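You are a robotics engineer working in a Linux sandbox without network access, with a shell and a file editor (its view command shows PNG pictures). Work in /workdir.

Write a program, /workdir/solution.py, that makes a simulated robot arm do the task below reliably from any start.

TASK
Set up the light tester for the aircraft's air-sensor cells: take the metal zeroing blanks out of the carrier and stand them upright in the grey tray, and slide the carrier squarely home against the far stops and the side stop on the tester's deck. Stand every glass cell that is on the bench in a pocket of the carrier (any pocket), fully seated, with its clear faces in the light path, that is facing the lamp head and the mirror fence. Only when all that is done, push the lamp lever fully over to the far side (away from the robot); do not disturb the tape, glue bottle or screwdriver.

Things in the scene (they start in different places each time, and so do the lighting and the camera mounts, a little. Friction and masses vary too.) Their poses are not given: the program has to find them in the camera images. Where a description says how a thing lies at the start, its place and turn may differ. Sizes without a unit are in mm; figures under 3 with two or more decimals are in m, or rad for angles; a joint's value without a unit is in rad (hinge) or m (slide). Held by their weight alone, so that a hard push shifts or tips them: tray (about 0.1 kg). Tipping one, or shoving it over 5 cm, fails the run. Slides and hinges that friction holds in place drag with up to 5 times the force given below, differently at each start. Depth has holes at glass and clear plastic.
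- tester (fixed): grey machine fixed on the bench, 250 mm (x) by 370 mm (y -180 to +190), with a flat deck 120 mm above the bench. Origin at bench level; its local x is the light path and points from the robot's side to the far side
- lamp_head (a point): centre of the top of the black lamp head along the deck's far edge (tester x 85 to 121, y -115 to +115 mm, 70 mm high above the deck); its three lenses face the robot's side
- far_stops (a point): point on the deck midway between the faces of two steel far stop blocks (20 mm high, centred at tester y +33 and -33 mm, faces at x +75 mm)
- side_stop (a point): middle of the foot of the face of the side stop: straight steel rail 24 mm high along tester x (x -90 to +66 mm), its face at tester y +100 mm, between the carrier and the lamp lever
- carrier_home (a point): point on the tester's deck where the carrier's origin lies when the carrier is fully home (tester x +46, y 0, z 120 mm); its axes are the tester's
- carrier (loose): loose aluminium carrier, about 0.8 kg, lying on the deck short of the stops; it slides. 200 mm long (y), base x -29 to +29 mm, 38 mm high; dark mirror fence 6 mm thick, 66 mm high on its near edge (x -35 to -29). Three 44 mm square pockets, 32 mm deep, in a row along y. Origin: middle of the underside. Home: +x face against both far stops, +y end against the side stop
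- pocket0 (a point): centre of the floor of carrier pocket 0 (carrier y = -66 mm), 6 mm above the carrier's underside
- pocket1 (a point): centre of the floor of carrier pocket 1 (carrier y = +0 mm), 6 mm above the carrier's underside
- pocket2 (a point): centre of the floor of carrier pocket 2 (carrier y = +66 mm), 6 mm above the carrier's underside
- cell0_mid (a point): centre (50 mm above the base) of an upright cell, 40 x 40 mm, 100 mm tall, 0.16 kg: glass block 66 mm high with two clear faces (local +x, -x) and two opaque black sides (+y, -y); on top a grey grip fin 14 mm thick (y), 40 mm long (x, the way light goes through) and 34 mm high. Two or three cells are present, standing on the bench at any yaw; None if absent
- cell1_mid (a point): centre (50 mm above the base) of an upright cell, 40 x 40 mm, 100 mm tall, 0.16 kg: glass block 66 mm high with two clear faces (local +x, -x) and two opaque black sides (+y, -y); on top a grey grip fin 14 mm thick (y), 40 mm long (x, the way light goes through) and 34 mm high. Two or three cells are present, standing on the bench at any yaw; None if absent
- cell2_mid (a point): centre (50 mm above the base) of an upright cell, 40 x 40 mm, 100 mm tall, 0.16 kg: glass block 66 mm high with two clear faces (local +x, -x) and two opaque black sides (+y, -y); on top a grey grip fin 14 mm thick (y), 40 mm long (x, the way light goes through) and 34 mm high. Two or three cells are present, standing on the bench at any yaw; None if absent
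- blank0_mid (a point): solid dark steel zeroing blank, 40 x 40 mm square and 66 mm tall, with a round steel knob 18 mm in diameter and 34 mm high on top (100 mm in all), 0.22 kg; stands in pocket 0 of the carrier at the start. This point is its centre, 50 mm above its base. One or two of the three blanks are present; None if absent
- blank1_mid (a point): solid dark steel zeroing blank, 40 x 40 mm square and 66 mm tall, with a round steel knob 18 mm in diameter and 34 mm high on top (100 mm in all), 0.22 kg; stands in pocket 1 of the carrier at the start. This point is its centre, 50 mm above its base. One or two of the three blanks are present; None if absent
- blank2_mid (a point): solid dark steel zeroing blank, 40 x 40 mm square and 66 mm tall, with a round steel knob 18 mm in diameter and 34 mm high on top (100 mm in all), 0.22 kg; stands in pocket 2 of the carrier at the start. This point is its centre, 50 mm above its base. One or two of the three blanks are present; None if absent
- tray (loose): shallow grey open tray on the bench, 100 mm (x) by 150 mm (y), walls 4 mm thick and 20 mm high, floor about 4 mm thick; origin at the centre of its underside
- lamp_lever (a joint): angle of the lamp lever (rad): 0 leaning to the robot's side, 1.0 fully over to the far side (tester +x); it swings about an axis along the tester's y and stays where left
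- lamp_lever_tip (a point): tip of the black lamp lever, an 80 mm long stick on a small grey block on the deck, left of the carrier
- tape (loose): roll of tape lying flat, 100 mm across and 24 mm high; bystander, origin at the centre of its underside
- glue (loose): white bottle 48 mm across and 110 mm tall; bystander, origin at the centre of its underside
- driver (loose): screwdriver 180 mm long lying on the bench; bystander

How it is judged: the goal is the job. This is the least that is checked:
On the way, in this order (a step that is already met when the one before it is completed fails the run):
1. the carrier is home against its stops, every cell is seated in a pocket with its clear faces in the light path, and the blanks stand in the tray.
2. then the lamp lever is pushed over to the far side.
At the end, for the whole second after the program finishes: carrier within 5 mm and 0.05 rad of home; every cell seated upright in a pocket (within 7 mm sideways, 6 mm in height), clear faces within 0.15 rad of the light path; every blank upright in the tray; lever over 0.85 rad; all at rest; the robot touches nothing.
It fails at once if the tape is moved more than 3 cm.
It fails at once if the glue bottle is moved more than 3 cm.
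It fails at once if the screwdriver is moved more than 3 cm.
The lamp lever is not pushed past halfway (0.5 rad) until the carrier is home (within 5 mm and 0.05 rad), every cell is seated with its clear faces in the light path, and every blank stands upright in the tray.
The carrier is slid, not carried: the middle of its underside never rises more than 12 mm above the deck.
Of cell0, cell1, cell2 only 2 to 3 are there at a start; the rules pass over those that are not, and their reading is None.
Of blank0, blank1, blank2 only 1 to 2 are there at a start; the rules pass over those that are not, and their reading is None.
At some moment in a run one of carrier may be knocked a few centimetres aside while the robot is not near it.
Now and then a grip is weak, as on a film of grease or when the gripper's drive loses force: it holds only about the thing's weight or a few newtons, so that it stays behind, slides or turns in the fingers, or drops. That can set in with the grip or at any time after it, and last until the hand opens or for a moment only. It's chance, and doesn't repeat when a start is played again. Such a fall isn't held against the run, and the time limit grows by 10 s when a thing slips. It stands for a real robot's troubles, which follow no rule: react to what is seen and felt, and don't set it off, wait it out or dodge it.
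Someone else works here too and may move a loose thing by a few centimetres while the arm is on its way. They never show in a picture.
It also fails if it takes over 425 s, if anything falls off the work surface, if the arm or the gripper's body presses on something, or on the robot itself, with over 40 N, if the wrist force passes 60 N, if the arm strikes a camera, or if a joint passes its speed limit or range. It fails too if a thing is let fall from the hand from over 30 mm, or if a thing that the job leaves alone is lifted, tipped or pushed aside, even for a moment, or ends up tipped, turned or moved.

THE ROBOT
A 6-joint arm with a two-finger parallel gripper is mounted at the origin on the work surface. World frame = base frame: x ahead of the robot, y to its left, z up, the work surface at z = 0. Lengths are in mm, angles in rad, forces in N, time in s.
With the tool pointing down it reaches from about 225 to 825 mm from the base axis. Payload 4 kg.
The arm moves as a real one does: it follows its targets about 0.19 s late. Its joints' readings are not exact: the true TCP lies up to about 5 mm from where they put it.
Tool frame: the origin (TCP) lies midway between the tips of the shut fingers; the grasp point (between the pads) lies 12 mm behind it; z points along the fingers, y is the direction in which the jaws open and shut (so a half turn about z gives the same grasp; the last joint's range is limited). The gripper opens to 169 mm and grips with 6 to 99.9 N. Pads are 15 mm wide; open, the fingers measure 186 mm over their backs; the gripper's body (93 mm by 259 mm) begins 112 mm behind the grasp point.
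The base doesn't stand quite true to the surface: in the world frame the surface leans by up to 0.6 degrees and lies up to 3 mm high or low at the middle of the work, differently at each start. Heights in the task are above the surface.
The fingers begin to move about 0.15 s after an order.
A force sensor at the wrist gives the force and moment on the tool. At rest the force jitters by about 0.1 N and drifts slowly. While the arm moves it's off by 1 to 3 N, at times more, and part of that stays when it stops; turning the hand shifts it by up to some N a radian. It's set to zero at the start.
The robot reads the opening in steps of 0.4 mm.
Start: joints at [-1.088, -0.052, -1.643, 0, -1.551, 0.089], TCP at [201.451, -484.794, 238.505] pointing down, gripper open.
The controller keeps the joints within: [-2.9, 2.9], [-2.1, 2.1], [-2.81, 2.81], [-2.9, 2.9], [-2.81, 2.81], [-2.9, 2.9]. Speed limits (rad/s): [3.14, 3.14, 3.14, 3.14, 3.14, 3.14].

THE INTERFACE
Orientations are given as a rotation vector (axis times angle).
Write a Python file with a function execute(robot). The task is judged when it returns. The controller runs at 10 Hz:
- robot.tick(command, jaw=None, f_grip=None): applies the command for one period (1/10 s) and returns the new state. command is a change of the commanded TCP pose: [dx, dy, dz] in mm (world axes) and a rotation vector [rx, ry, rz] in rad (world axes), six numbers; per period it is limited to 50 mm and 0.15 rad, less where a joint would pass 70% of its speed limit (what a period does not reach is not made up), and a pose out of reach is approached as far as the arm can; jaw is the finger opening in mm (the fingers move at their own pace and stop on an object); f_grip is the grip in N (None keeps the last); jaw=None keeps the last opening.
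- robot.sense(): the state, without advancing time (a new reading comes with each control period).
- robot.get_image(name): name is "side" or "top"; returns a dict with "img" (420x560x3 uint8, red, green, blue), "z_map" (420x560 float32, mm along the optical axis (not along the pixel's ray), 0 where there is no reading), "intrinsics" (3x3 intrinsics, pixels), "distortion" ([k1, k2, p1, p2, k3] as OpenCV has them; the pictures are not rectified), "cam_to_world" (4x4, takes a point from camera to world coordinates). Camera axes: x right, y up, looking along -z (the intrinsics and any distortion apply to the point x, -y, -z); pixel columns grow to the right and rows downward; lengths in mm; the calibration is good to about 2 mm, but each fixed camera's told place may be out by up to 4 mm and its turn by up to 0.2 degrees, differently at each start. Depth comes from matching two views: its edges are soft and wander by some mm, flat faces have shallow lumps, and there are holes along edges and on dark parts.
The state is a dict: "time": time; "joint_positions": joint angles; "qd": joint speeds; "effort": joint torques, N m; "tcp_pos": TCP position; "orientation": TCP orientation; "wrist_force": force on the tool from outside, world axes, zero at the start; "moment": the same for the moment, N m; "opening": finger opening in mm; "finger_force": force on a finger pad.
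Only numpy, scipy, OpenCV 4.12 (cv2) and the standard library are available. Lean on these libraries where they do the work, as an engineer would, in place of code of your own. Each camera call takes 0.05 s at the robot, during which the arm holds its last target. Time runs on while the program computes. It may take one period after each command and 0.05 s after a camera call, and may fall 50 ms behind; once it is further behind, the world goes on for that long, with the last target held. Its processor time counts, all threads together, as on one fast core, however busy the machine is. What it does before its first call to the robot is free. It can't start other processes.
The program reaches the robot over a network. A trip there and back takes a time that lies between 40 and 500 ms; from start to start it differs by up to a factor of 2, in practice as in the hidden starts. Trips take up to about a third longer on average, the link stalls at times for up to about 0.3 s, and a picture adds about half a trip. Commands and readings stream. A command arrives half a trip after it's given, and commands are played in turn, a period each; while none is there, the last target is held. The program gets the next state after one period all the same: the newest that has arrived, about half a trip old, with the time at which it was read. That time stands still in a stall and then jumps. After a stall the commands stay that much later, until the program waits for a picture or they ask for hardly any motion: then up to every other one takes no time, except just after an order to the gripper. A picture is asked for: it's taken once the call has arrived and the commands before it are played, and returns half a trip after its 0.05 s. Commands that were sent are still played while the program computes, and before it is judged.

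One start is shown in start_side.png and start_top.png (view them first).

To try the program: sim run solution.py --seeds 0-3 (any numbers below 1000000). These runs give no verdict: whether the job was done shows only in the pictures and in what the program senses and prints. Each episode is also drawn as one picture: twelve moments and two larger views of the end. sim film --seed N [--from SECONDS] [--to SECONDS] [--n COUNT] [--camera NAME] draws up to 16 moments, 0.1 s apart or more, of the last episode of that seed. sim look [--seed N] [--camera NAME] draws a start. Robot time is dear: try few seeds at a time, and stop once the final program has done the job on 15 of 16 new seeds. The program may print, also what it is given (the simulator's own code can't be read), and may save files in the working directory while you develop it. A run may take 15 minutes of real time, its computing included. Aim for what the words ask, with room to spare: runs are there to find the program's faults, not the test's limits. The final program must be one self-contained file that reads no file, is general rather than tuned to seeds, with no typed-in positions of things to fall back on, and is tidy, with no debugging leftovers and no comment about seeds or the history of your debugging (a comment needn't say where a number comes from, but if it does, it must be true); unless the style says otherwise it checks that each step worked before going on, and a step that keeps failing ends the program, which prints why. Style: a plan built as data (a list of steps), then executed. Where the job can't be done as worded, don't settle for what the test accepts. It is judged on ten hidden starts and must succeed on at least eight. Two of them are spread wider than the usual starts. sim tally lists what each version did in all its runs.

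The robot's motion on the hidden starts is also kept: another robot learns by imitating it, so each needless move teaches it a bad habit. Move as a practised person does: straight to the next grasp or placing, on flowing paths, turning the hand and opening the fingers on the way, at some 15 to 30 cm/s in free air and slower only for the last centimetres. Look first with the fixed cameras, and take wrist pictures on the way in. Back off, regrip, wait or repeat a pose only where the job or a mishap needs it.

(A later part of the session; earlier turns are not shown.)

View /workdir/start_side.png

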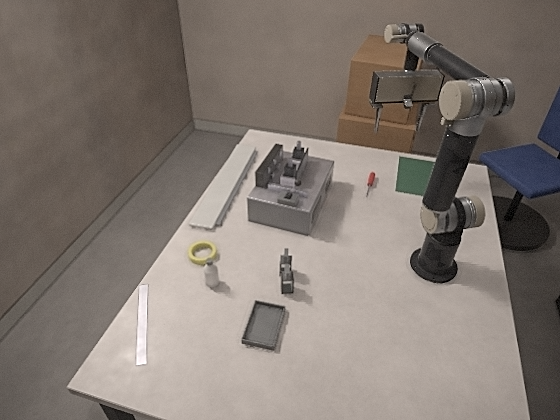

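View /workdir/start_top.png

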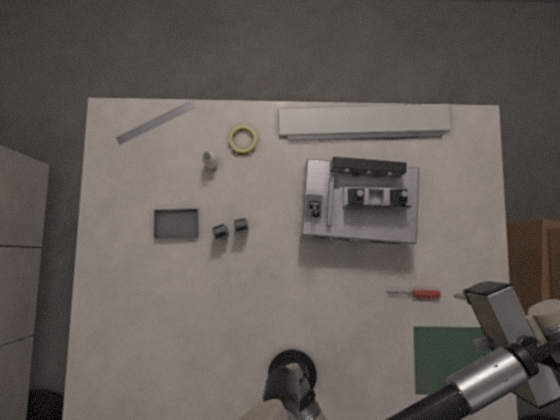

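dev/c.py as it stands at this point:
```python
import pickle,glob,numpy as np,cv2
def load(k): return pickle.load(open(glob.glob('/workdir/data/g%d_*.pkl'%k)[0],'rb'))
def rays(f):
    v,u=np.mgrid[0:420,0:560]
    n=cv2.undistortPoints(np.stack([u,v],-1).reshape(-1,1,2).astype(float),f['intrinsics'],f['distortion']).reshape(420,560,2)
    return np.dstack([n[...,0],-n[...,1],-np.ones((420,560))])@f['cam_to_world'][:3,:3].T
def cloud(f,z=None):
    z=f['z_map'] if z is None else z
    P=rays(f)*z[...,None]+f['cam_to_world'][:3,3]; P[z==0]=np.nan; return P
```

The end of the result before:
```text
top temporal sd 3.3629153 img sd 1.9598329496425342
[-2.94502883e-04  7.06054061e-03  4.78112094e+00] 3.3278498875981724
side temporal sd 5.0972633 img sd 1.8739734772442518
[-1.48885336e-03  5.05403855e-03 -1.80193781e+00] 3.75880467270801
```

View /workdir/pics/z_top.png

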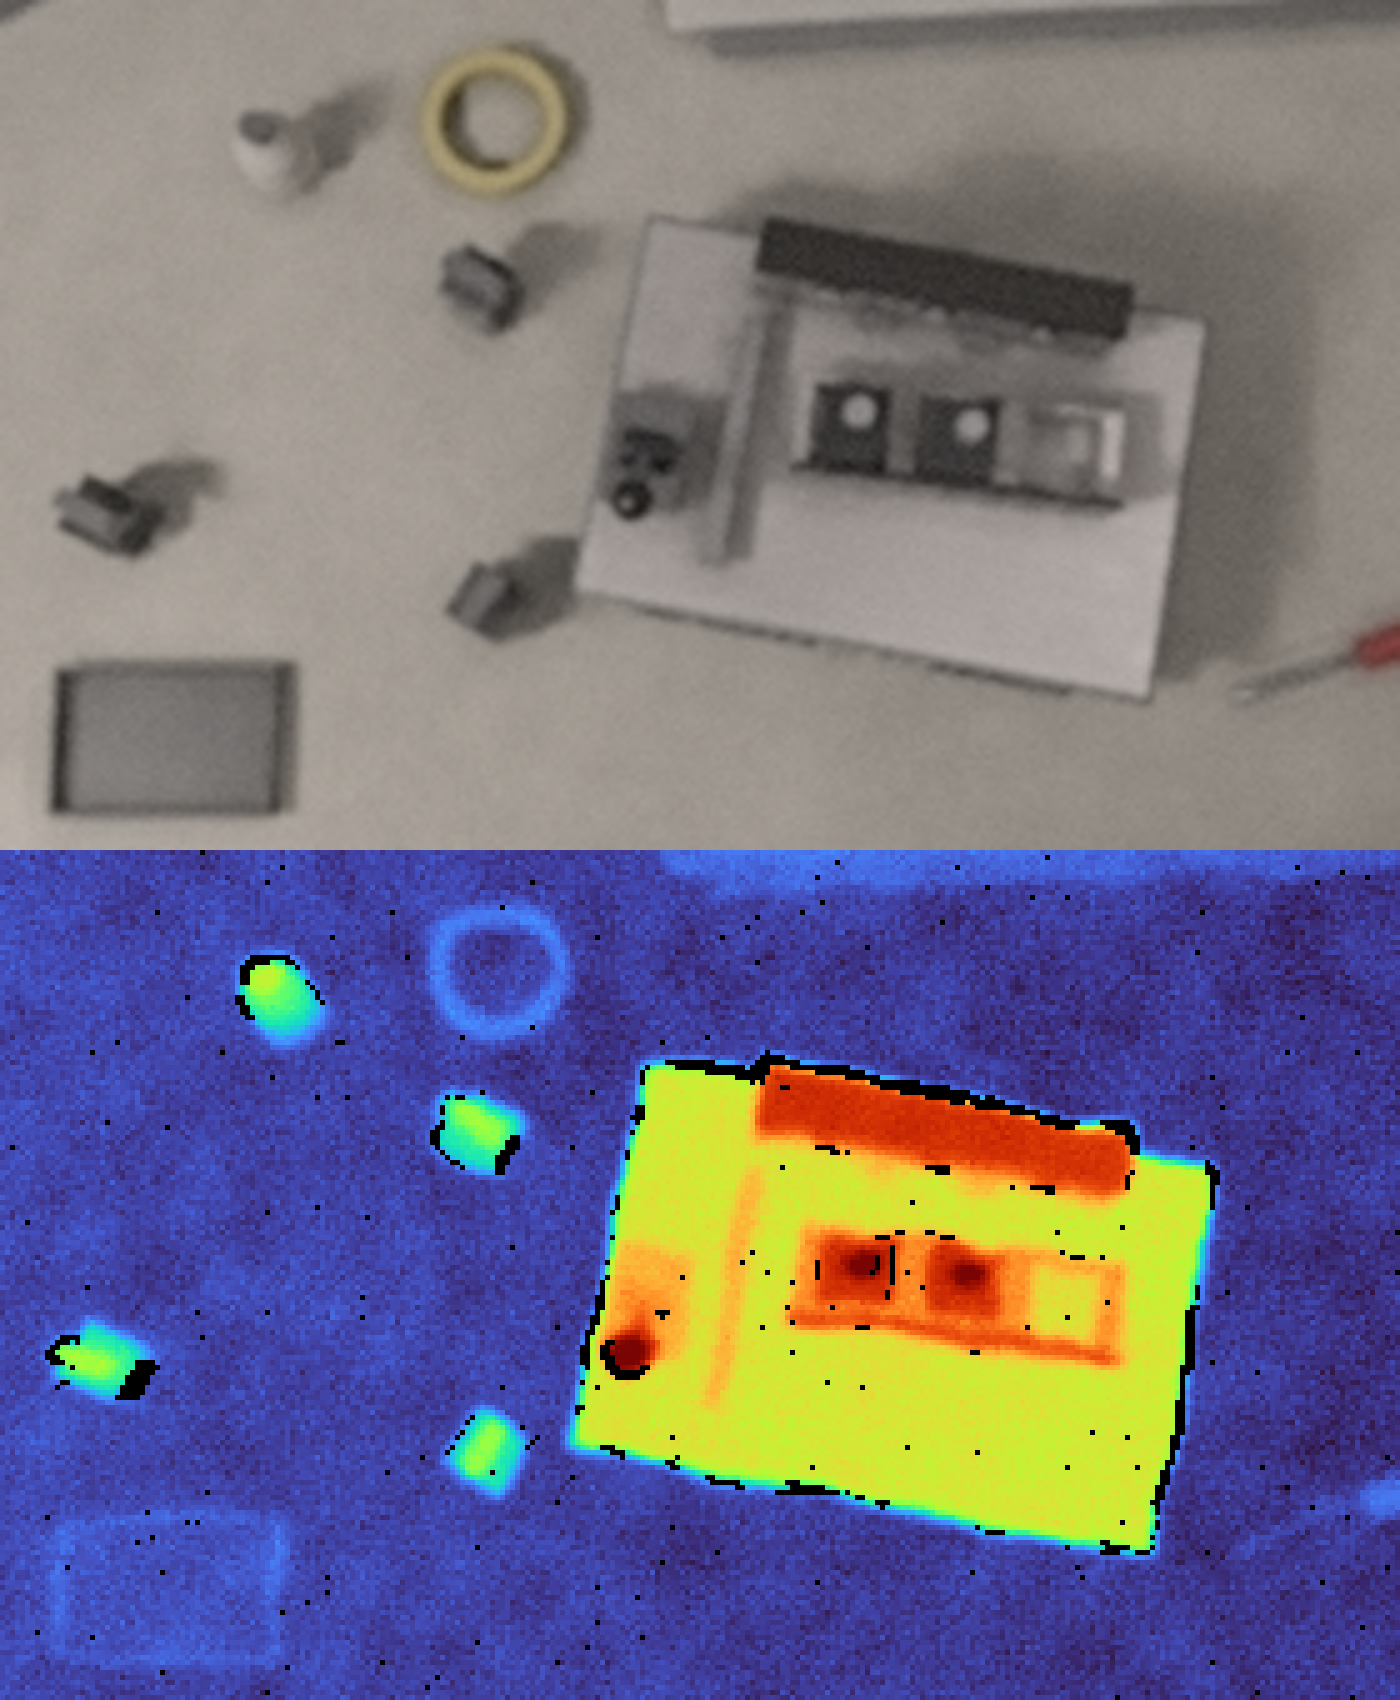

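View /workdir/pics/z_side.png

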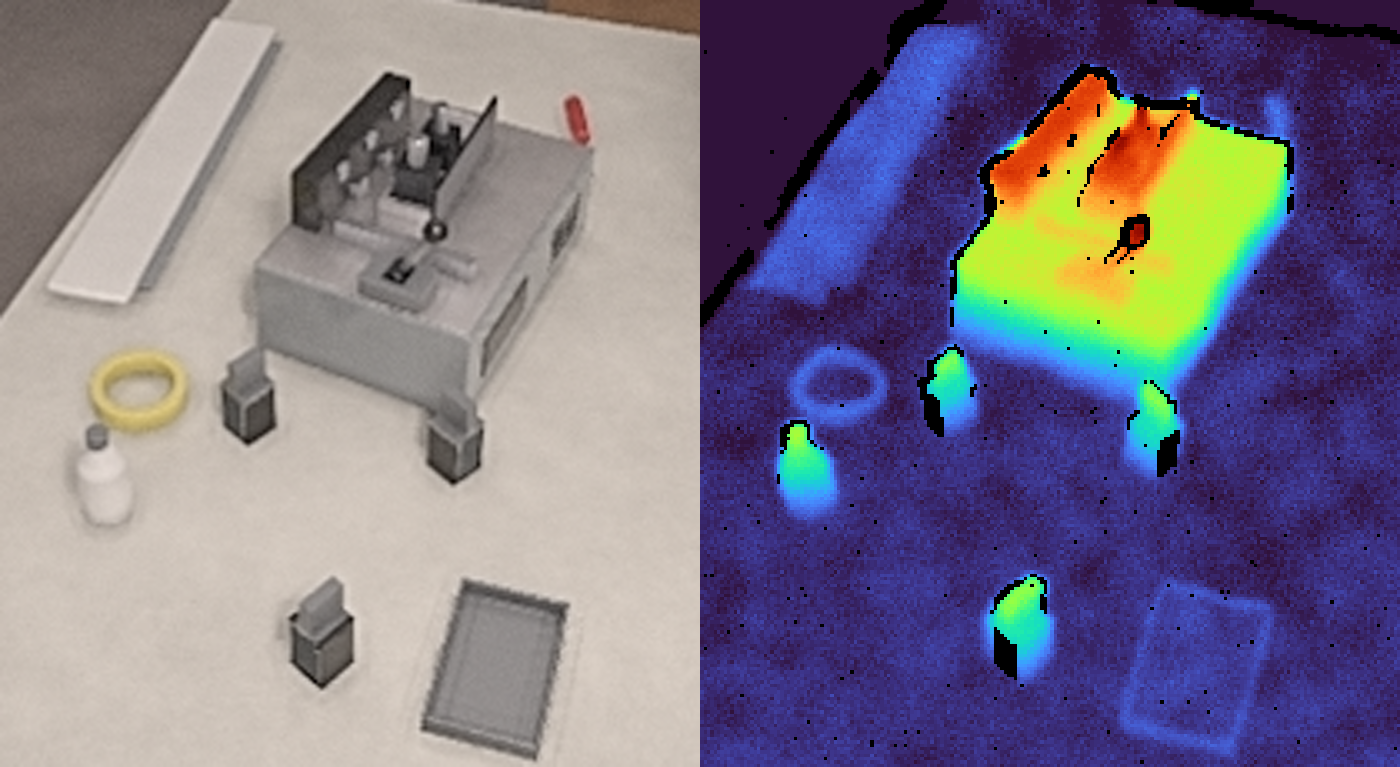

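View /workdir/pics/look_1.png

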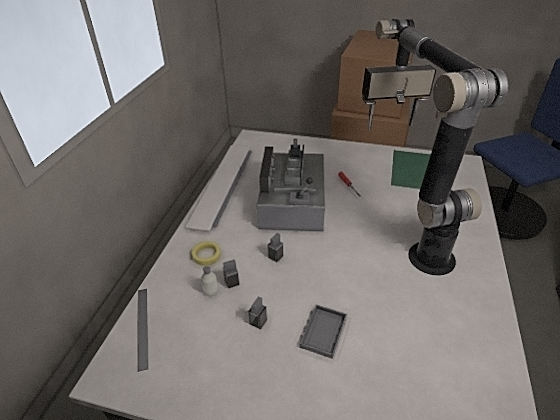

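```bash
cd /workdir/dev; cat >> c.py <<'E'
def proj(f,P):
    T=f['cam_to_world']; q=(P-T[:3,3])@T[:3,:3]; x=q[...,0]/-q[...,2]; y=q[...,1]/q[...,2]
    s=1+f['distortion'][0]*(x*x+y*y); K=f['intrinsics']
    return np.stack([K[0,0]*x*s+K[0,2],K[1,1]*y*s+K[1,2]],-1)
def avg(fs):
    Z=np.array([g['z_map'] for g in fs]); n=(Z>0).sum(0); f=dict(fs[0]); f['z_map']=Z.sum(0)/np.maximum(n,1); f['img']=np.mean([g['img'] for g in fs],0).astype(np.float32); return f
def Rz(a): c,s=np.cos(a),np.sin(a); return np.array([[c,-s,0],[s,c,0],[0,0,1]])
def tester(f):
    P=cloud(f); m=(P[...,2]>100)&(P[...,2]<260)&(P[...,0]>250)&(abs(P[...,1])<420)
    n,l,st,_=cv2.connectedComponentsWithStats(cv2.morphologyEx(m.astype(np.uint8),cv2.MORPH_OPEN,np.ones((3,3))))
    Q=P[l==1+np.argmax(st[1:,4])]; (cx,cy),(w,h),a=cv2.minAreaRect(Q[:,:2].astype(np.float32)); a=np.radians(a)
    if w>h: a+=np.pi/2
    a=(a+np.pi/2)%np.pi-np.pi/2
    z=np.median(Q[abs(Q[:,2]-120)<12,2])
    return np.array([cx,cy,z])-Rz(a)@[0,5,0],a,(w,h)
E
cat > v3.py <<'E'
from c import *
pts=[];ims=[]
for k in range(12):
    d=load(k); f=avg(d['top']); o,a,wh=tester(f); print(k,o.round(1),round(a,3),np.round(wh), d['top'][0]['distortion'],d['side'][0]['distortion'][0],(d['s']['joint_positions']-[-1.088, -0.052, -1.643, 0, -1.551, 0.089]).round(4))
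    pts.append(((cloud(f)-o)@Rz(a)).reshape(-1,3))
    g=np.mgrid[140:-140:-.5,200:-190:-.5]; W=np.dstack([g[0],g[1],g[0]*0+38])@Rz(a).T+o
    uv=proj(f,W).astype(np.float32); ims.append(cv2.remap(f['img'],uv[...,0],uv[...,1],cv2.INTER_CUBIC)[:,:,::-1]*1.4)
cv2.imwrite('/workdir/pics/a.png',np.vstack([np.hstack(ims[i:i+2]) for i in range(0,6,2)]))
Q=np.vstack(pts); Q=Q[np.isfinite(Q[:,0])]
np.set_printoptions(linewidth=250)
print(np.arange(90,195,5))
for x in range(40,-100,-5):
    print('%4d'%x,*['%3d'%(np.percentile(q,70) if len(q:=Q[(abs(Q[:,0]-x)<2.5)&(abs(Q[:,1]-y)<2.5),2]) else -1) for y in range(90,195,5)])
E
python3 v3.py
```

View /workdir/pics/a.png

```text
0 [511.5 -95.5 124.8] -0.198 [372. 266.] [-0.00083096  0.          0.          0.          0.        ] -0.031968467306639936 [ 0.0013 -0.0005 -0.0003  0.0035 -0.0016 -0.0003]
1 [516.5 -44.4 120.1] 0.032 [252. 373.] [-0.00083096  0.          0.          0.          0.        ] -0.031968467306639936 [ 0.0013 -0.0005 -0.0003  0.0035  0.0017 -0.0013]
2 [ 593.  -224.9  113.3] -0.164 [372. 271.] [-0.00083096  0.          0.          0.          0.        ] -0.031968467306639936 [ 0.0013 -0.0005 -0.0003  0.0035 -0.0016 -0.0003]
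3 [ 609.8 -134.7  125.8] -0.171 [374. 272.] [-0.00083096  0.          0.          0.          0.        ] -0.031968467306639936 [-0.0001 -0.0005 -0.0003  0.0036  0.0006 -0.0003]
4 [ 557.8 -206.   115.4] 0.175 [263. 372.] [-0.00083096  0.          0.          0.          0.        ] -0.031968467306639936 [-0.0001 -0.0005 -0.0003  0.0036 -0.0003 -0.0002]
5 [ 566.4 -239.3  123.8] -0.028 [371. 266.] [-0.00083096  0.          0.          0.          0.        ] -0.031968467306639936 [-0.0001 -0.0005 -0.0003  0.0036 -0.0016 -0.0002]
6 [ 549.5 -134.1  123.3] -0.095 [370. 270.] [-0.00083096  0.          0.          0.          0.        ] -0.031968467306639936 [ 0.0013 -0.0005 -0.0003  0.0035 -0.0016 -0.0003]
7 [ 532.9 -118.1  120.9] -0.102 [371. 268.] [-0.00083096  0.          0.          0.          0.        ] -0.031968467306639936 [ 0.0013 -0.0005 -0.0023  0.0035 -0.001  -0.0012]
8 [ 501.7 -126.5  118.3] 0.112 [259. 373.] [-0.00083096  0.          0.          0.          0.        ] -0.031968467306639936 [-0.0001 -0.0005 -0.0003  0.0036  0.0006 -0.0002]
9 [ 633.1 -145.9  119.9] 0.107 [274. 371.] [-0.00083096  0.          0.          0.          0.        ] -0.031968467306639936 [-0.0001 -0.0005 -0.0003  0.0036  0.001  -0.0002]
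10 [542.8 -91.1 117.5] -0.21 [369. 266.] [-0.00083096  0.          0.          0.          0.        ] -0.031968467306639936 [-0.0006 -0.0005 -0.0023  0.0035  0.0018 -0.0003]
11 [524.4 -81.9 127.8] -0.151 [373. 265.] [-0.00083096  0.          0.          0.          0.        ] -0.031968467306639936 [-0.0017 -0.0005 -0.0003  0.0036 -0.0016 -0.0002]
[ 90  95 100 105 110 115 120 125 130 135 140 145 150 155 160 165 170 175 180 185 190]
  40   1   4  14  21  22  16   4   1   0   0   0   0   0   0   0   0   1   1   1  -2 -25
  35   1   5  13  21  21  16   4   1   0   0   0   0   0   0   1   1   1   1   1  -2 -18
  30   1   3  16  21  22  14   4   0   0   0   0   0   0   0   1   1   1   1   0  -2 -21
  25   1   5  15  21  22  13   4   0   0   0   0   0   0   1   2   0   1   1   0  -1 -23
  20   1   5  14  21  21  15   3   0   0   0   0   0   0   0   1   1   2   1   0  -2 -22
  15   1   5  14  20  21  15   3   0   1   0   0   0   0   1   1   1   1   1   0   0 -19
  10   2   3  12  20  21  14   5   1   1   1   2   1   1   0   1   1   1   1   0   0 -19
   5   1   3  12  20  21  15   3   0   2   2   3   2   3   3   4   4   4   4   2   0 -16
   0   1   3  11  21  22  14   5   2   3   8  10  15  12  12  12  13  12  12  13   4 -11
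  -5   2   3  11  19  21  15   4   1   5  13  18  20  20  20  19  20  20  18  19   9 -15
 -10   1   4  14  21  21  15   4   2   6  14  21  23  23  23  23  23  23  23  21  13  -8
 -15   1   5  13  19  22  12   3   2   5  17  24  23  25  24  25  24  24  24  22  13  -8
 -20   1   2  10  21  22  15   4   1   6  18  23  24  25  25  25  25  25  24  22  12 -10
 -25   1   2  14  20  21  15   3   0   7  19  24  26  26  28  26  27  26  25  22  12 -12
 -30   1   4  12  19  20  17   4   1   5  18  25  29  30  32  31  29  29  27  22  12 -12
 -35   0   2  12  19  21  15   5   1   6  16  24  30  32  36  36  35  33  28  23  10 -18
 -40   2   2  10  19  21  16   5   1   5  17  25  31  40  45  41  42  34  29  22   8 -19
 -45   0   2  13  19  22  15   5   2   7  16  26  32  48  54  61  56  42  29  21   8 -19
 -50   1   3  12  20  20  16   5   2   5  20  27  37  68  85  89  79  60  31  21   8 -18
 -55   0   2  12  19  22  15   3   2   7  20  30  43  82  98  99  95  70  34  23   5 -27
 -60   0   2  10  20  20  15   4   2   6  19  27  64  91 102 106 102  76  37  20   5 -25
 -65   0   3  12  20  21  15   5   1   5  17  24  52  93 104 106 100  70  33  19   4 -21
 -70   0   3  11  19  20  15   3   1   4  12  22  29  84 101 102  91  48  26  16   1 -24
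 -75   1   3  12  20  22  15   3   2   2   8  12  18  48  88  92  73  18  14   7  -3 -21
 -80   0   4  12  20  21  16   4   0   0   2   2   4  41  70  53   9   4   2   0  -3 -24
 -85   0   2  10  20  22  16   4   1   1   0   1   0   2   2   1   2   1   0   0  -3 -23
 -90   0   2  11  19  21  13   3   0   1   0   1   1   2   2   2   1   1   0   0  -1 -20
 -95   1   2  10  17  18  10   3   0   0   0   0   1   0   2   1   2   0   0   0  -2 -16
[ WARN:0@1.355] global loadsave.cpp:1063 imwrite_ Unsupported depth image for selected encoder is fallbacked to CV_8U.
```

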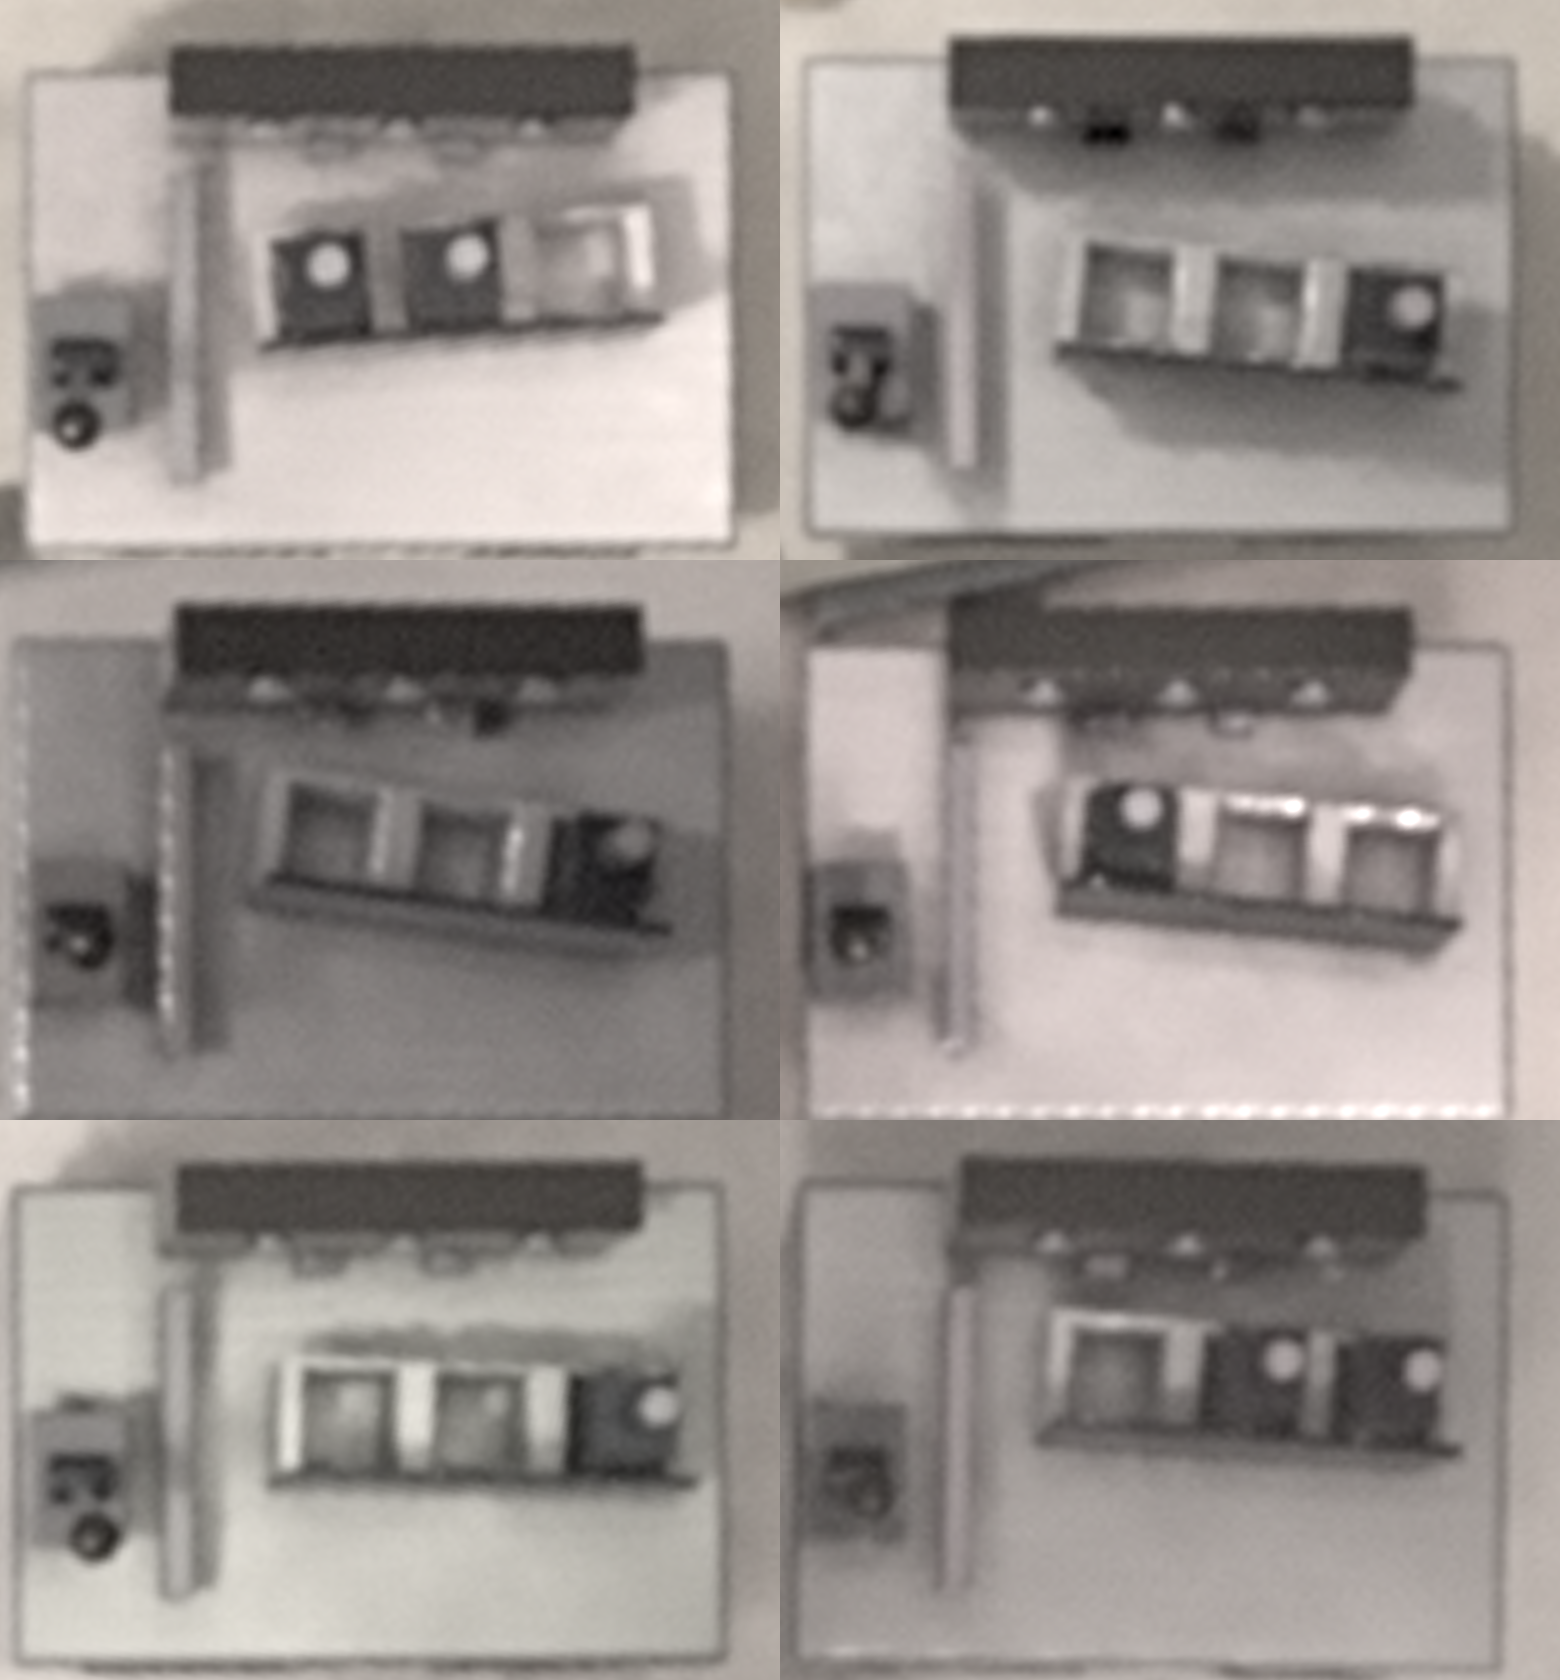

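```bash
cd /workdir/dev; cat > v4.py <<'E'
from c import *
d=load(0); f=avg(d['top']); P=cloud(f)
for lo,hi in((212,240),(92,112)):
    m=(P[...,2]>lo)&(P[...,2]<hi)&(P[...,0]>250)&(P[...,1]>-300)
    n,l,st,_=cv2.connectedComponentsWithStats(m.astype(np.uint8))
    for i in range(1,n):
        Q=P[l==i]
        if len(Q)>10:
            w,v=np.linalg.eigh(np.cov(Q[:,:2].T)); print(len(Q),Q.mean(0).round(1),np.arctan2(v[1,1],v[0,1]).round(2))
E
python3 v4.py
cat > mini.py <<'E'
import numpy as np, pickle
from scipy.spatial.transform import Rotation as Ro
def down(a): return Ro.from_euler('z',a)*Ro.from_euler('x',np.pi)
class A:
    def __init__(s,r):
        s.r=r; st=r.sense(); s.p=st['tcp_pos'].copy(); s.R=Ro.from_rotvec(st['orientation']); s.log=[]; s.pics={}; s.tag=''; s.s=st
    def tick(s,p,R,**k):
        s.s=s.r.tick(np.r_[p-s.p,(R*s.R.inv()).as_rotvec()],**k); s.p=np.array(p,float); s.R=R; s.log.append(dict(s.s,cmd=s.p,cR=R.as_rotvec(),tag=s.tag))
    def wait(s,n,**k):
        for i in range(n): s.tick(s.p,s.R,**k)
    def go(s,p,R=None,v=200,stop=None,**k):
        R=s.R if R is None else R; p=np.array(p,float); p0,R0=s.p,s.R; w=(R*R0.inv()).as_rotvec()
        n=int(np.ceil(max(np.linalg.norm(p-p0)/v*10,np.linalg.norm(w)/.07,1)))
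        for i in range(1,n+1):
            u=i/n
            if v>40:u=u*u*(3-2*u)
            s.tick(p0+(p-p0)*u,Ro.from_rotvec(w*u)*R0,**k)
            if stop and stop(s.s): return True
    def pic(s,n): s.pics[n]=dict(top=s.r.get_image('top'),side=s.r.get_image('side'),s=s.r.sense())
    def save(s,n): pickle.dump((s.log,s.pics),open('/workdir/data/'+n,'wb'))
E
```

```text
36 [516.8 -58.5 221.4] 1.64
31 [ 510.4 -119.3  220.1] 1.16
38 [466.   77.1 222.9] 2.26
39 [723.5 323.5 101.7] 0.89
56 [614.9  69.8 102.8] 2.75
44 [628.5 179.7 100.1] 0.91
13 [ 585.  -289.7  101.6] -2.77
16 [ 526.4 -279.4  104.1] 2.96
18 [ 468.6 -269.8  103.3] 2.95
52 [473.5 427.8 101.8] 1.22
43 [416.1 175.1  99.9] 2.48
12 [406.   52.7 104.4] 1.36
15 [ 383.  -252.6  102.3] 2.92
16 [396.6   2.8 103.6] 1.39
16 [389.7 -41.2 101.2] 1.39
11 [380.7 -84.8 104.1] 1.45
27 [ 370.6 -136.2  102.9] 1.35
13 [ 352.5 -228.9  104. ] 1.47
```

```bash
cd /workdir/dev; cat mini.py > e1.py; cat >> e1.py <<'E'
def execute(r):
    a=A(r); a.pic('start'); R=down(-.11)
    a.tag='free'; a.go([400,-175,300],R,jaw=0,f_grip=20); a.go([400,-175,135]); a.wait(10)
    f0=a.s['wrist_force']; a.tag='press'
    a.go([400,-175,110],v=3,stop=lambda s:s['wrist_force'][2]-f0[2]>10); a.wait(10)
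    a.tag='up'; a.go([400,-175,270]); a.go([516.8,-58.5,260],jaw=50); a.wait(6); a.pic('hover')
    a.go([516.8,-58.5,200],v=60); a.wait(6); a.tag='close'; a.wait(15,jaw=0,f_grip=15)
    a.tag='lift'; a.go([516.8,-58.5,245],v=60); a.wait(8); a.pic('held')
    for o in (0,4,7):
        c=np.array([516.8,-58.5,0])+R.apply([0,o,0])
        a.tag='mv'; a.go(c+[0,0,238],v=30); a.wait(8); f0=a.s['wrist_force']; a.tag='probe%d'%o
        a.go(c+[0,0,218],v=5,stop=lambda s:s['wrist_force'][2]-f0[2]>8); a.wait(8); a.go(c+[0,0,240],v=30)
    a.tag='free'; a.go([516.8,-58.5,330]); a.go([420,350,450],down(0)); a.wait(5); a.pic('mid')
    a.go([330,640,560],down(0)); a.wait(6); a.pic('c0')
    a.go([330,640,560],down(1.57)); a.wait(6); a.pic('c1')
    a.save('e1.pkl')
E
cd ..; sim run dev/e1.py --seeds 0; cd dev; cat > pl.py <<'E'
import pickle,numpy as np,sys,cv2
log,pics=pickle.load(open('/workdir/data/'+sys.argv[1],'rb'))
np.set_printoptions(precision=2,suppress=True,linewidth=200)
for i,s in enumerate(log):
    if any(s['tag'].startswith(t) for t in sys.argv[2].split(',')) and i%int(sys.argv[3])==0: print(s['tag'],'%.2f'%s['time'],s['cmd'],s['tcp_pos']-s['cmd'],s['wrist_force'],s['moment']*100,round(s['opening'],1),round(s['finger_force'],1))
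E
python3 pl.py e1.pkl press,close,lift,probe 2
```

```text
seed 0: ran (47.76 s, 0.05 s of it while the program computed)
  peaks (forces smoothed over 0.04 s; joint_speed as a share of its limit): {'wrist_N': 17.04, 'joint_speed': 0.56}
seed 0 drawn, picture: /workdir/pics/film_13_0.png
1 run
press 4.58 [ 400.  -175.   134.7] [-1.59 -1.61  0.57] [-3.29 -0.97 -0.03] [-2.41 11.2   3.04] 0.4 0.0
press 4.78 [ 400.   -175.    134.11] [-1.62 -1.61  1.12] [-3.36 -1.11  0.06] [-3.02 10.53  3.21] 0.4 0.0
press 4.97 [ 400.   -175.    133.51] [-1.62 -1.61  1.41] [-3.28 -1.11 -0.13] [-3.36 11.08  2.65] 0.4 0.0
press 5.17 [ 400.   -175.    132.92] [-1.63 -1.61  1.45] [-3.43 -1.25  0.  ] [-2.83 10.84  3.35] 0.4 0.0
press 5.38 [ 400.   -175.    132.32] [-1.62 -1.61  1.43] [-3.19 -0.98  0.13] [-2.64 10.95  3.06] 0.4 0.0
press 5.58 [ 400.   -175.    131.73] [-1.62 -1.6   1.45] [-3.27 -1.06 -0.09] [-2.75 10.16  1.82] 0.4 0.0
press 5.78 [ 400.   -175.    131.13] [-1.62 -1.61  1.46] [-3.22 -1.18  0.27] [-2.85 10.49  1.99] 0.4 0.0
press 5.97 [ 400.   -175.    130.54] [-1.62 -1.61  1.45] [-3.24 -1.13  0.17] [-3.4  10.69  1.72] 0.4 0.0
press 6.17 [ 400.   -175.    129.94] [-1.62 -1.61  1.46] [-3.3  -1.07  0.11] [-3.42 11.04  1.88] 0.4 0.0
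press 6.38 [ 400.   -175.    129.35] [-1.62 -1.61  1.46] [-3.06 -0.98 -0.18] [-2.73 10.73  1.73] 0.4 0.0
press 6.58 [ 400.   -175.    128.75] [-1.62 -1.61  1.46] [-3.34 -1.11 -0.03] [-2.71 10.42  2.22] 0.4 0.0
press 6.78 [ 400.   -175.    128.15] [-1.63 -1.6   1.45] [-3.26 -1.14  0.05] [-2.7  10.73  2.55] 0.4 0.0
press 6.98 [ 400.   -175.    127.56] [-1.62 -1.61  1.43] [-3.33 -0.94  0.15] [-3.1  10.46  2.08] 0.4 0.0
press 7.17 [ 400.   -175.    126.96] [-1.63 -1.6   1.46] [-3.43 -0.81 -0.01] [-2.13 11.28  3.77] 0.4 0.0
press 7.38 [ 400.   -175.    126.37] [-1.62 -1.6   1.45] [-2.98 -0.98 -0.01] [-3.42 11.02  3.34] 0.4 0.0
press 7.58 [ 400.   -175.    125.77] [-1.62 -1.6   1.46] [-3.14 -0.94 -0.03] [-2.93  9.79  2.27] 0.4 0.0
press 7.78 [ 400.   -175.    125.18] [-1.6  -1.52  1.42] [-3.04 -0.87 -0.23] [-2.95  9.46  1.71] 0.4 0.0
press 7.97 [ 400.   -175.    124.58] [-1.6  -1.52  1.45] [-3.27 -1.06 -0.05] [-2.77  9.44  3.04] 0.4 0.0
press 8.18 [ 400.   -175.    123.99] [-1.6  -1.52  1.45] [-3.1  -0.86  0.1 ] [-3.44  9.97  2.69] 0.4 0.0
press 8.38 [ 400.   -175.    123.39] [-1.59 -1.52  1.45] [-3.12 -1.11 -0.14] [-2.87 10.21  2.37] 0.4 0.0
press 8.58 [ 400.  -175.   122.8] [-1.6  -1.52  1.42] [-3.17 -0.88  0.03] [-1.71  9.86  1.78] 0.4 0.0
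press 8.78 [ 400.  -175.   122.2] [-1.6  -1.52  1.44] [-2.83 -1.11  0.01] [-2.79  9.73  3.01] 0.4 0.0
press 8.97 [ 400.   -175.    121.61] [-1.59 -1.51  1.45] [-3.19 -1.34  0.17] [-3.63  9.87  3.02] 0.4 0.0
press 9.18 [ 400.   -175.    121.01] [-1.6  -1.52  1.45] [-3.31 -1.17  0.21] [-3.41 10.48  2.12] 0.4 0.0
press 9.38 [ 400.   -175.    120.42] [-1.6  -1.52  1.45] [-3.14 -1.06  0.21] [-2.76 10.25  3.09] 0.4 0.0
press 9.57 [ 400.   -175.    119.82] [-1.6  -1.51  1.44] [-3.18 -1.15  0.03] [-2.98 10.72  2.21] 0.4 0.0
press 9.78 [ 400.   -175.    119.23] [-1.6  -1.52  1.44] [-3.34 -1.24  0.2 ] [-3.31 10.66  3.08] 0.4 0.0
press 9.97 [ 400.   -175.    118.63] [-1.6  -1.52  1.45] [-3.45 -1.2   0.19] [-3.55 11.08  2.23] 0.4 0.0
press 10.18 [ 400.   -175.    118.04] [-1.6  -1.52  1.44] [-3.19 -1.15  0.24] [-3.51  9.67  2.12] 0.4 0.0
press 10.38 [ 400.   -175.    117.44] [-1.59 -1.52  1.64] [-3.57 -0.96  2.16] [ 4.09 21.55  2.5 ] 0.4 0.9
press 10.58 [ 400.   -175.    116.85] [-1.59 -1.52  2.18] [-4.81 -0.21  6.83] [28.44 54.38  2.92] 0.4 3.4
press 10.78 [ 400.   -175.    116.25] [-1.58 -1.53  2.76] [-5.71  0.23 10.16] [41.67 76.3   3.67] 0.4 5.0
press 10.97 [ 400.   -175.    116.25] [-1.58 -1.53  2.73] [-6.47  0.71 13.28] [57.74 98.74  2.92] 0.4 6.5
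press 11.18 [ 400.   -175.    116.25] [-1.57 -1.53  2.73] [-7.12  1.35 15.65] [ 69.03 115.69   3.94] 0.4 7.7
press 11.38 [ 400.   -175.    116.25] [-1.57 -1.53  2.72] [-7.34  1.24 15.9 ] [ 70.53 119.36   4.5 ] 0.4 7.9
press 11.57 [ 400.   -175.    116.25] [-1.57 -1.53  2.73] [-7.36  1.36 16.09] [ 71.16 119.19   2.54] 0.4 7.9
press 11.78 [ 400.   -175.    116.25] [-1.57 -1.54  2.72] [-7.18  1.45 16.1 ] [ 71.68 119.85   4.  ] 0.4 7.9
close 16.57 [516.8 -58.5 200. ] [-1.55 -1.58  0.38] [-3.35 -1.06  0.11] [-2.97 10.66  2.86] 49.9 0.0
close 16.77 [516.8 -58.5 200. ] [-1.58 -1.58  0.28] [-3.4  -1.19  0.11] [-2.58 11.64  2.86] 49.9 0.0
close 16.97 [516.8 -58.5 200. ] [-1.6  -1.58  0.23] [-3.38 -1.2   0.08] [-2.61 10.68  2.13] 30.5 0.0
close 17.17 [516.8 -58.5 200. ] [-1.6  -1.63  0.17] [-3.29 -1.19  0.5 ] [-2.57 10.02  2.33] 17.6 15.0
close 17.37 [516.8 -58.5 200. ] [-1.6  -1.63  0.17] [-3.32 -1.12  0.36] [-3.19  9.5   2.97] 17.6 15.0
close 17.57 [516.8 -58.5 200. ] [-1.59 -1.63  0.18] [-3.28 -1.08  0.17] [-3.04  9.15  3.9 ] 17.6 15.0
close 17.77 [516.8 -58.5 200. ] [-1.59 -1.63  0.18] [-3.37 -1.2   0.36] [-2.2  10.01  2.57] 17.6 15.0
close 17.97 [516.8 -58.5 200. ] [-1.6  -1.63  0.17] [-3.34 -1.25  0.34] [-2.93  8.19  2.49] 17.6 15.0
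lift 18.17 [516.8  -58.5  207.03] [-1.6  -1.63 -6.86] [-3.23 -0.98  0.42] [-3.25  9.29  2.65] 17.6 15.0
lift 18.37 [516.8 -58.5 222.5] [ -1.6   -1.63 -22.32] [-3.34 -1.18  0.39] [-2.45  9.06  2.41] 17.6 15.0
lift 18.57 [516.8  -58.5  237.97] [ -2.39  -1.59 -33.32] [-3.6  -0.74 -2.3 ] [-2.01  9.83  2.41] 17.6 15.0
lift 18.77 [516.8 -58.5 245. ] [ -2.12  -1.6  -25.21] [-3.39 -1.28 -2.03] [-1.87  8.72  2.32] 17.6 15.0
lift 18.97 [516.8 -58.5 245. ] [-1.55 -1.62 -9.25] [-3.37 -0.89 -2.18] [-3.55 10.57  2.23] 17.6 15.0
lift 19.17 [516.8 -58.5 245. ] [-1.54 -1.63 -1.34] [-3.16 -1.04 -1.8 ] [-3.12 10.1   2.94] 17.6 15.0
lift 19.37 [516.8 -58.5 245. ] [-1.69 -1.62 -0.1 ] [-3.42 -1.03 -2.37] [-3.43 10.46  2.3 ] 17.6 15.0
lift 19.57 [516.8 -58.5 245. ] [-1.67 -1.52  0.08] [-3.22 -1.1  -2.16] [-3.26  9.79  2.86] 17.6 15.0
probe0 21.56 [516.8 -58.5 237.5] [-1.62 -1.53  0.97] [-3.25 -0.92 -1.92] [-2.51 10.17  2.75] 17.6 15.0
probe0 21.76 [516.8 -58.5 236.5] [-1.62 -1.52  1.91] [-3.32 -0.88 -1.92] [-2.2  10.56  2.5 ] 17.6 15.0
probe0 21.96 [516.8 -58.5 235.5] [-1.61 -1.52  2.43] [-3.07 -0.73 -1.95] [-2.63 10.32  2.7 ] 17.6 15.0
probe0 22.16 [516.8 -58.5 234.5] [-1.62 -1.52  2.51] [-3.39 -0.85 -2.09] [-2.92 10.39  2.27] 17.6 15.0
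probe0 22.36 [516.8 -58.5 233.5] [-1.62 -1.52  2.55] [-3.35 -0.73 -1.95] [-2.18 10.29  3.03] 17.6 15.0
probe0 22.56 [516.8 -58.5 232.5] [-1.61 -1.52  2.59] [-3.19 -1.07 -1.98] [-2.66 10.13  3.15] 17.6 15.0
probe0 22.76 [516.8 -58.5 231.5] [-1.61 -1.52  2.47] [-3.45 -0.92 -1.92] [-3.09 11.26  2.63] 17.6 15.0
probe0 22.96 [516.8 -58.5 230.5] [-1.61 -1.52  2.33] [-3.52 -0.74 -2.12] [-1.75  9.45  3.15] 17.6 15.0
probe0 23.16 [516.8 -58.5 229.5] [-1.61 -1.52  2.29] [-3.42 -0.95 -1.9 ] [-2.24  9.56  3.04] 17.6 15.0
probe0 23.37 [516.8 -58.5 228.5] [-1.61 -1.52  2.24] [-3.13 -0.88 -1.8 ] [-2.3  10.79  2.82] 17.6 15.0
probe0 23.57 [516.8 -58.5 227.5] [-1.61 -1.52  2.25] [-3.02 -1.   -2.03] [-2.61 10.13  2.82] 17.6 15.0
probe0 23.76 [516.8 -58.5 226.5] [-1.61 -1.52  2.29] [-3.21 -1.04 -1.98] [-3.02 10.23  2.76] 17.6 15.0
probe0 23.96 [516.8 -58.5 225.5] [-1.61 -1.53  2.29] [-2.94 -0.94 -2.07] [-2.37 11.09  2.25] 17.6 15.0
probe0 24.16 [516.8 -58.5 224.5] [-1.61 -1.52  2.29] [-3.24 -1.04 -1.9 ] [-2.44 10.35  2.17] 17.6 15.0
probe0 24.36 [516.8 -58.5 223.5] [-1.61 -1.52  2.3 ] [-3.3  -1.07 -2.1 ] [-3.6   8.54  1.4 ] 17.6 15.0
probe0 24.56 [516.8 -58.5 222.5] [-1.61 -1.52  2.29] [-3.27 -1.03 -1.93] [-2.92 10.2   3.38] 17.6 15.0
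probe0 24.76 [516.8 -58.5 221.5] [-1.61 -1.52  2.29] [-3.58 -0.93 -2.07] [-3.   10.    2.34] 17.6 15.0
probe0 24.96 [516.8 -58.5 220.5] [-1.61 -1.52  2.29] [-3.5  -0.89 -2.07] [-3.42 11.26  3.01] 17.6 15.0
probe0 25.16 [516.8 -58.5 219.5] [-1.61 -1.52  2.29] [-3.31 -1.25 -1.95] [-2.37 11.3   2.45] 17.6 15.0
probe0 25.36 [516.8 -58.5 218.5] [-1.61 -1.52  2.29] [-3.33 -0.99 -2.1 ] [-2.89 10.24  2.56] 17.6 15.0
probe0 25.56 [516.8 -58.5 218. ] [-1.61 -1.52  1.79] [-3.32 -0.91 -2.19] [-1.61 10.79  2.63] 17.6 15.0
probe0 25.76 [516.8 -58.5 218. ] [-1.61 -1.52  0.79] [-3.25 -0.9  -1.78] [-2.29  9.87  1.87] 17.6 15.0
probe0 25.96 [516.8 -58.5 218. ] [-1.62 -1.52  0.28] [-3.4  -1.14 -1.92] [-1.92 10.13  2.25] 17.6 15.0
probe0 26.16 [516.8 -58.5 218. ] [-1.6  -1.52  0.22] [-3.3  -1.14 -2.03] [-2.68 10.96  2.5 ] 17.6 15.0
probe0 26.36 [516.8  -58.5  220.75] [-1.61 -1.53 -2.54] [-3.25 -1.06 -1.83] [-2.6  10.74  1.88] 17.6 15.0
probe0 26.56 [516.8  -58.5  226.25] [-1.61 -1.52 -8.04] [-3.26 -0.72 -1.96] [-2.16 10.36  2.15] 17.6 15.0
probe0 26.76 [516.8  -58.5  231.75] [ -2.04  -1.51 -13.06] [-3.38 -1.42 -2.83] [-2.57 10.13  2.86] 17.6 15.0
probe0 26.92 [516.8  -58.5  237.25] [ -2.33  -1.51 -14.06] [-3.23 -0.87 -2.33] [-2.91  9.46  2.5 ] 17.6 15.0
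probe4 28.16 [516.36 -62.48 237.5 ] [-1.54 -1.47  1.46] [-3.34 -0.92 -2.2 ] [-2.47 11.02  2.66] 17.6 15.0
probe4 28.36 [516.36 -62.48 236.5 ] [-1.29 -1.55  2.47] [-3.26 -0.83 -2.03] [-2.8  10.64  4.57] 17.6 15.0
probe4 28.56 [516.36 -62.48 235.5 ] [-1.2  -1.56  3.14] [-3.44 -1.11 -2.17] [-2.72 10.69  2.86] 17.6 15.0
probe4 28.77 [516.36 -62.48 234.5 ] [-1.49 -1.55  2.82] [-3.31 -1.04 -2.1 ] [-2.46 10.94  2.92] 17.6 15.0
probe4 28.97 [516.36 -62.48 233.5 ] [-1.58 -1.55  2.7 ] [-3.02 -0.82 -1.92] [-2.3  10.1   2.69] 17.6 15.0
probe4 29.16 [516.36 -62.48 232.5 ] [-1.6  -1.54  2.72] [-2.92 -1.21 -1.9 ] [-2.42 10.14  1.94] 17.6 15.0
probe4 29.36 [516.36 -62.48 231.5 ] [-1.61 -1.55  2.75] [-3.25 -1.14 -1.98] [-2.55 10.68  1.7 ] 17.6 15.0
probe4 29.56 [516.36 -62.48 230.5 ] [-1.61 -1.54  2.79] [-3.35 -0.91 -2.23] [-2.45 10.8   2.03] 17.6 15.0
probe4 29.76 [516.36 -62.48 229.5 ] [-1.61 -1.54  2.82] [-3.23 -0.75 -1.94] [-3.95  9.87  3.16] 17.6 15.0
probe4 29.96 [516.36 -62.48 228.5 ] [-1.38 -1.54  3.35] [-3.42 -0.27  2.31] [ 9.18 19.81  0.82] 17.6 15.0
probe4 30.15 [516.36 -62.48 228.  ] [-1.03 -1.54  3.69] [-4.24  0.49  8.72] [30.87 36.76  1.55] 17.6 15.0
probe4 30.36 [516.36 -62.48 228.  ] [-0.69 -1.55  3.58] [-4.63  1.02 12.71] [38.98 50.68 -0.08] 17.6 15.0
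probe4 30.56 [516.36 -62.48 228.  ] [-0.57 -1.54  3.54] [-4.98  1.34 14.46] [46.05 59.34 -0.93] 17.6 15.0
probe4 30.77 [516.36 -62.48 228.  ] [-0.55 -1.54  3.54] [-4.89  1.34 14.6 ] [46.19 61.21 -0.58] 17.6 15.0
probe4 30.96 [516.36 -62.48 231.  ] [-0.55 -1.54  0.54] [-4.86  1.32 14.73] [46.99 60.44 -0.82] 17.6 15.0
probe4 31.16 [516.36 -62.48 237.  ] [-0.55 -1.55 -5.47] [-4.84  1.61 14.58] [47.11 61.05  0.01] 17.6 15.0
probe7 32.36 [516.03 -65.46 237.5 ] [-1.74 -1.52  0.65] [-2.97 -0.96 -2.1 ] [-2.52  9.95  2.02] 17.6 15.0
probe7 32.57 [516.03 -65.46 236.5 ] [-1.72 -1.52  1.67] [-3.24 -0.85 -2.01] [-1.58  9.45  1.32] 17.6 15.0
probe7 32.77 [516.03 -65.46 235.5 ] [-1.72 -1.53  2.67] [-2.99 -0.95 -2.26] [-1.66 10.23  2.59] 17.6 15.0
probe7 32.96 [516.03 -65.46 234.5 ] [-1.13 -1.55  3.67] [-3.05 -1.04 -2.37] [-1.7  10.11  2.55] 17.6 15.0
probe7 33.16 [516.03 -65.46 233.5 ] [-0.74 -1.56  3.95] [-2.89 -0.75 -2.08] [-1.86 10.36  2.57] 17.6 15.0
probe7 33.36 [516.03 -65.46 232.5 ] [-1.31 -1.54  3.09] [-2.98 -1.12 -1.97] [-3.26 10.61  2.16] 17.6 15.0
probe7 33.56 [516.03 -65.46 231.5 ] [-1.53 -1.54  2.71] [-3.04 -1.15 -1.94] [-1.64 10.41  2.54] 17.6 15.0
probe7 33.76 [516.03 -65.46 230.5 ] [-1.59 -1.53  2.61] [-3.16 -0.95 -2.09] [-2.14  9.44  1.53] 17.6 15.0
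probe7 33.97 [516.03 -65.46 229.5 ] [-1.6  -1.53  2.55] [-3.45 -1.13 -1.92] [-2.54  9.51  1.99] 17.6 15.0
probe7 34.16 [516.03 -65.46 228.5 ] [-1.31 -1.53  3.34] [-3.9  -0.33  4.66] [13.37 27.27  1.03] 17.6 15.0
probe7 34.37 [516.03 -65.46 228.  ] [-0.95 -1.54  3.71] [-4.41  0.36 10.81] [27.43 47.24  0.14] 17.6 15.0
probe7 34.57 [516.03 -65.46 228.  ] [-0.62 -1.55  3.61] [-5.15  0.94 15.28] [37.76 63.14 -0.76] 17.6 15.0
probe7 34.76 [516.03 -65.46 228.  ] [-0.47 -1.56  3.58] [-5.14  1.23 16.82] [39.14 69.93 -0.68] 17.6 15.0
probe7 34.97 [516.03 -65.46 228.  ] [-0.45 -1.56  3.58] [-5.28  1.21 16.93] [40.14 72.01 -0.43] 17.6 15.1
probe7 35.16 [516.03 -65.46 231.  ] [-0.45 -1.56  0.58] [-5.25  1.08 16.98] [39.49 71.04 -1.06] 17.6 15.1
probe7 35.36 [516.03 -65.46 237.  ] [-0.45 -1.56 -5.42] [-5.36  1.2  16.98] [40.04 71.1  -0.62] 17.6 15.1
```

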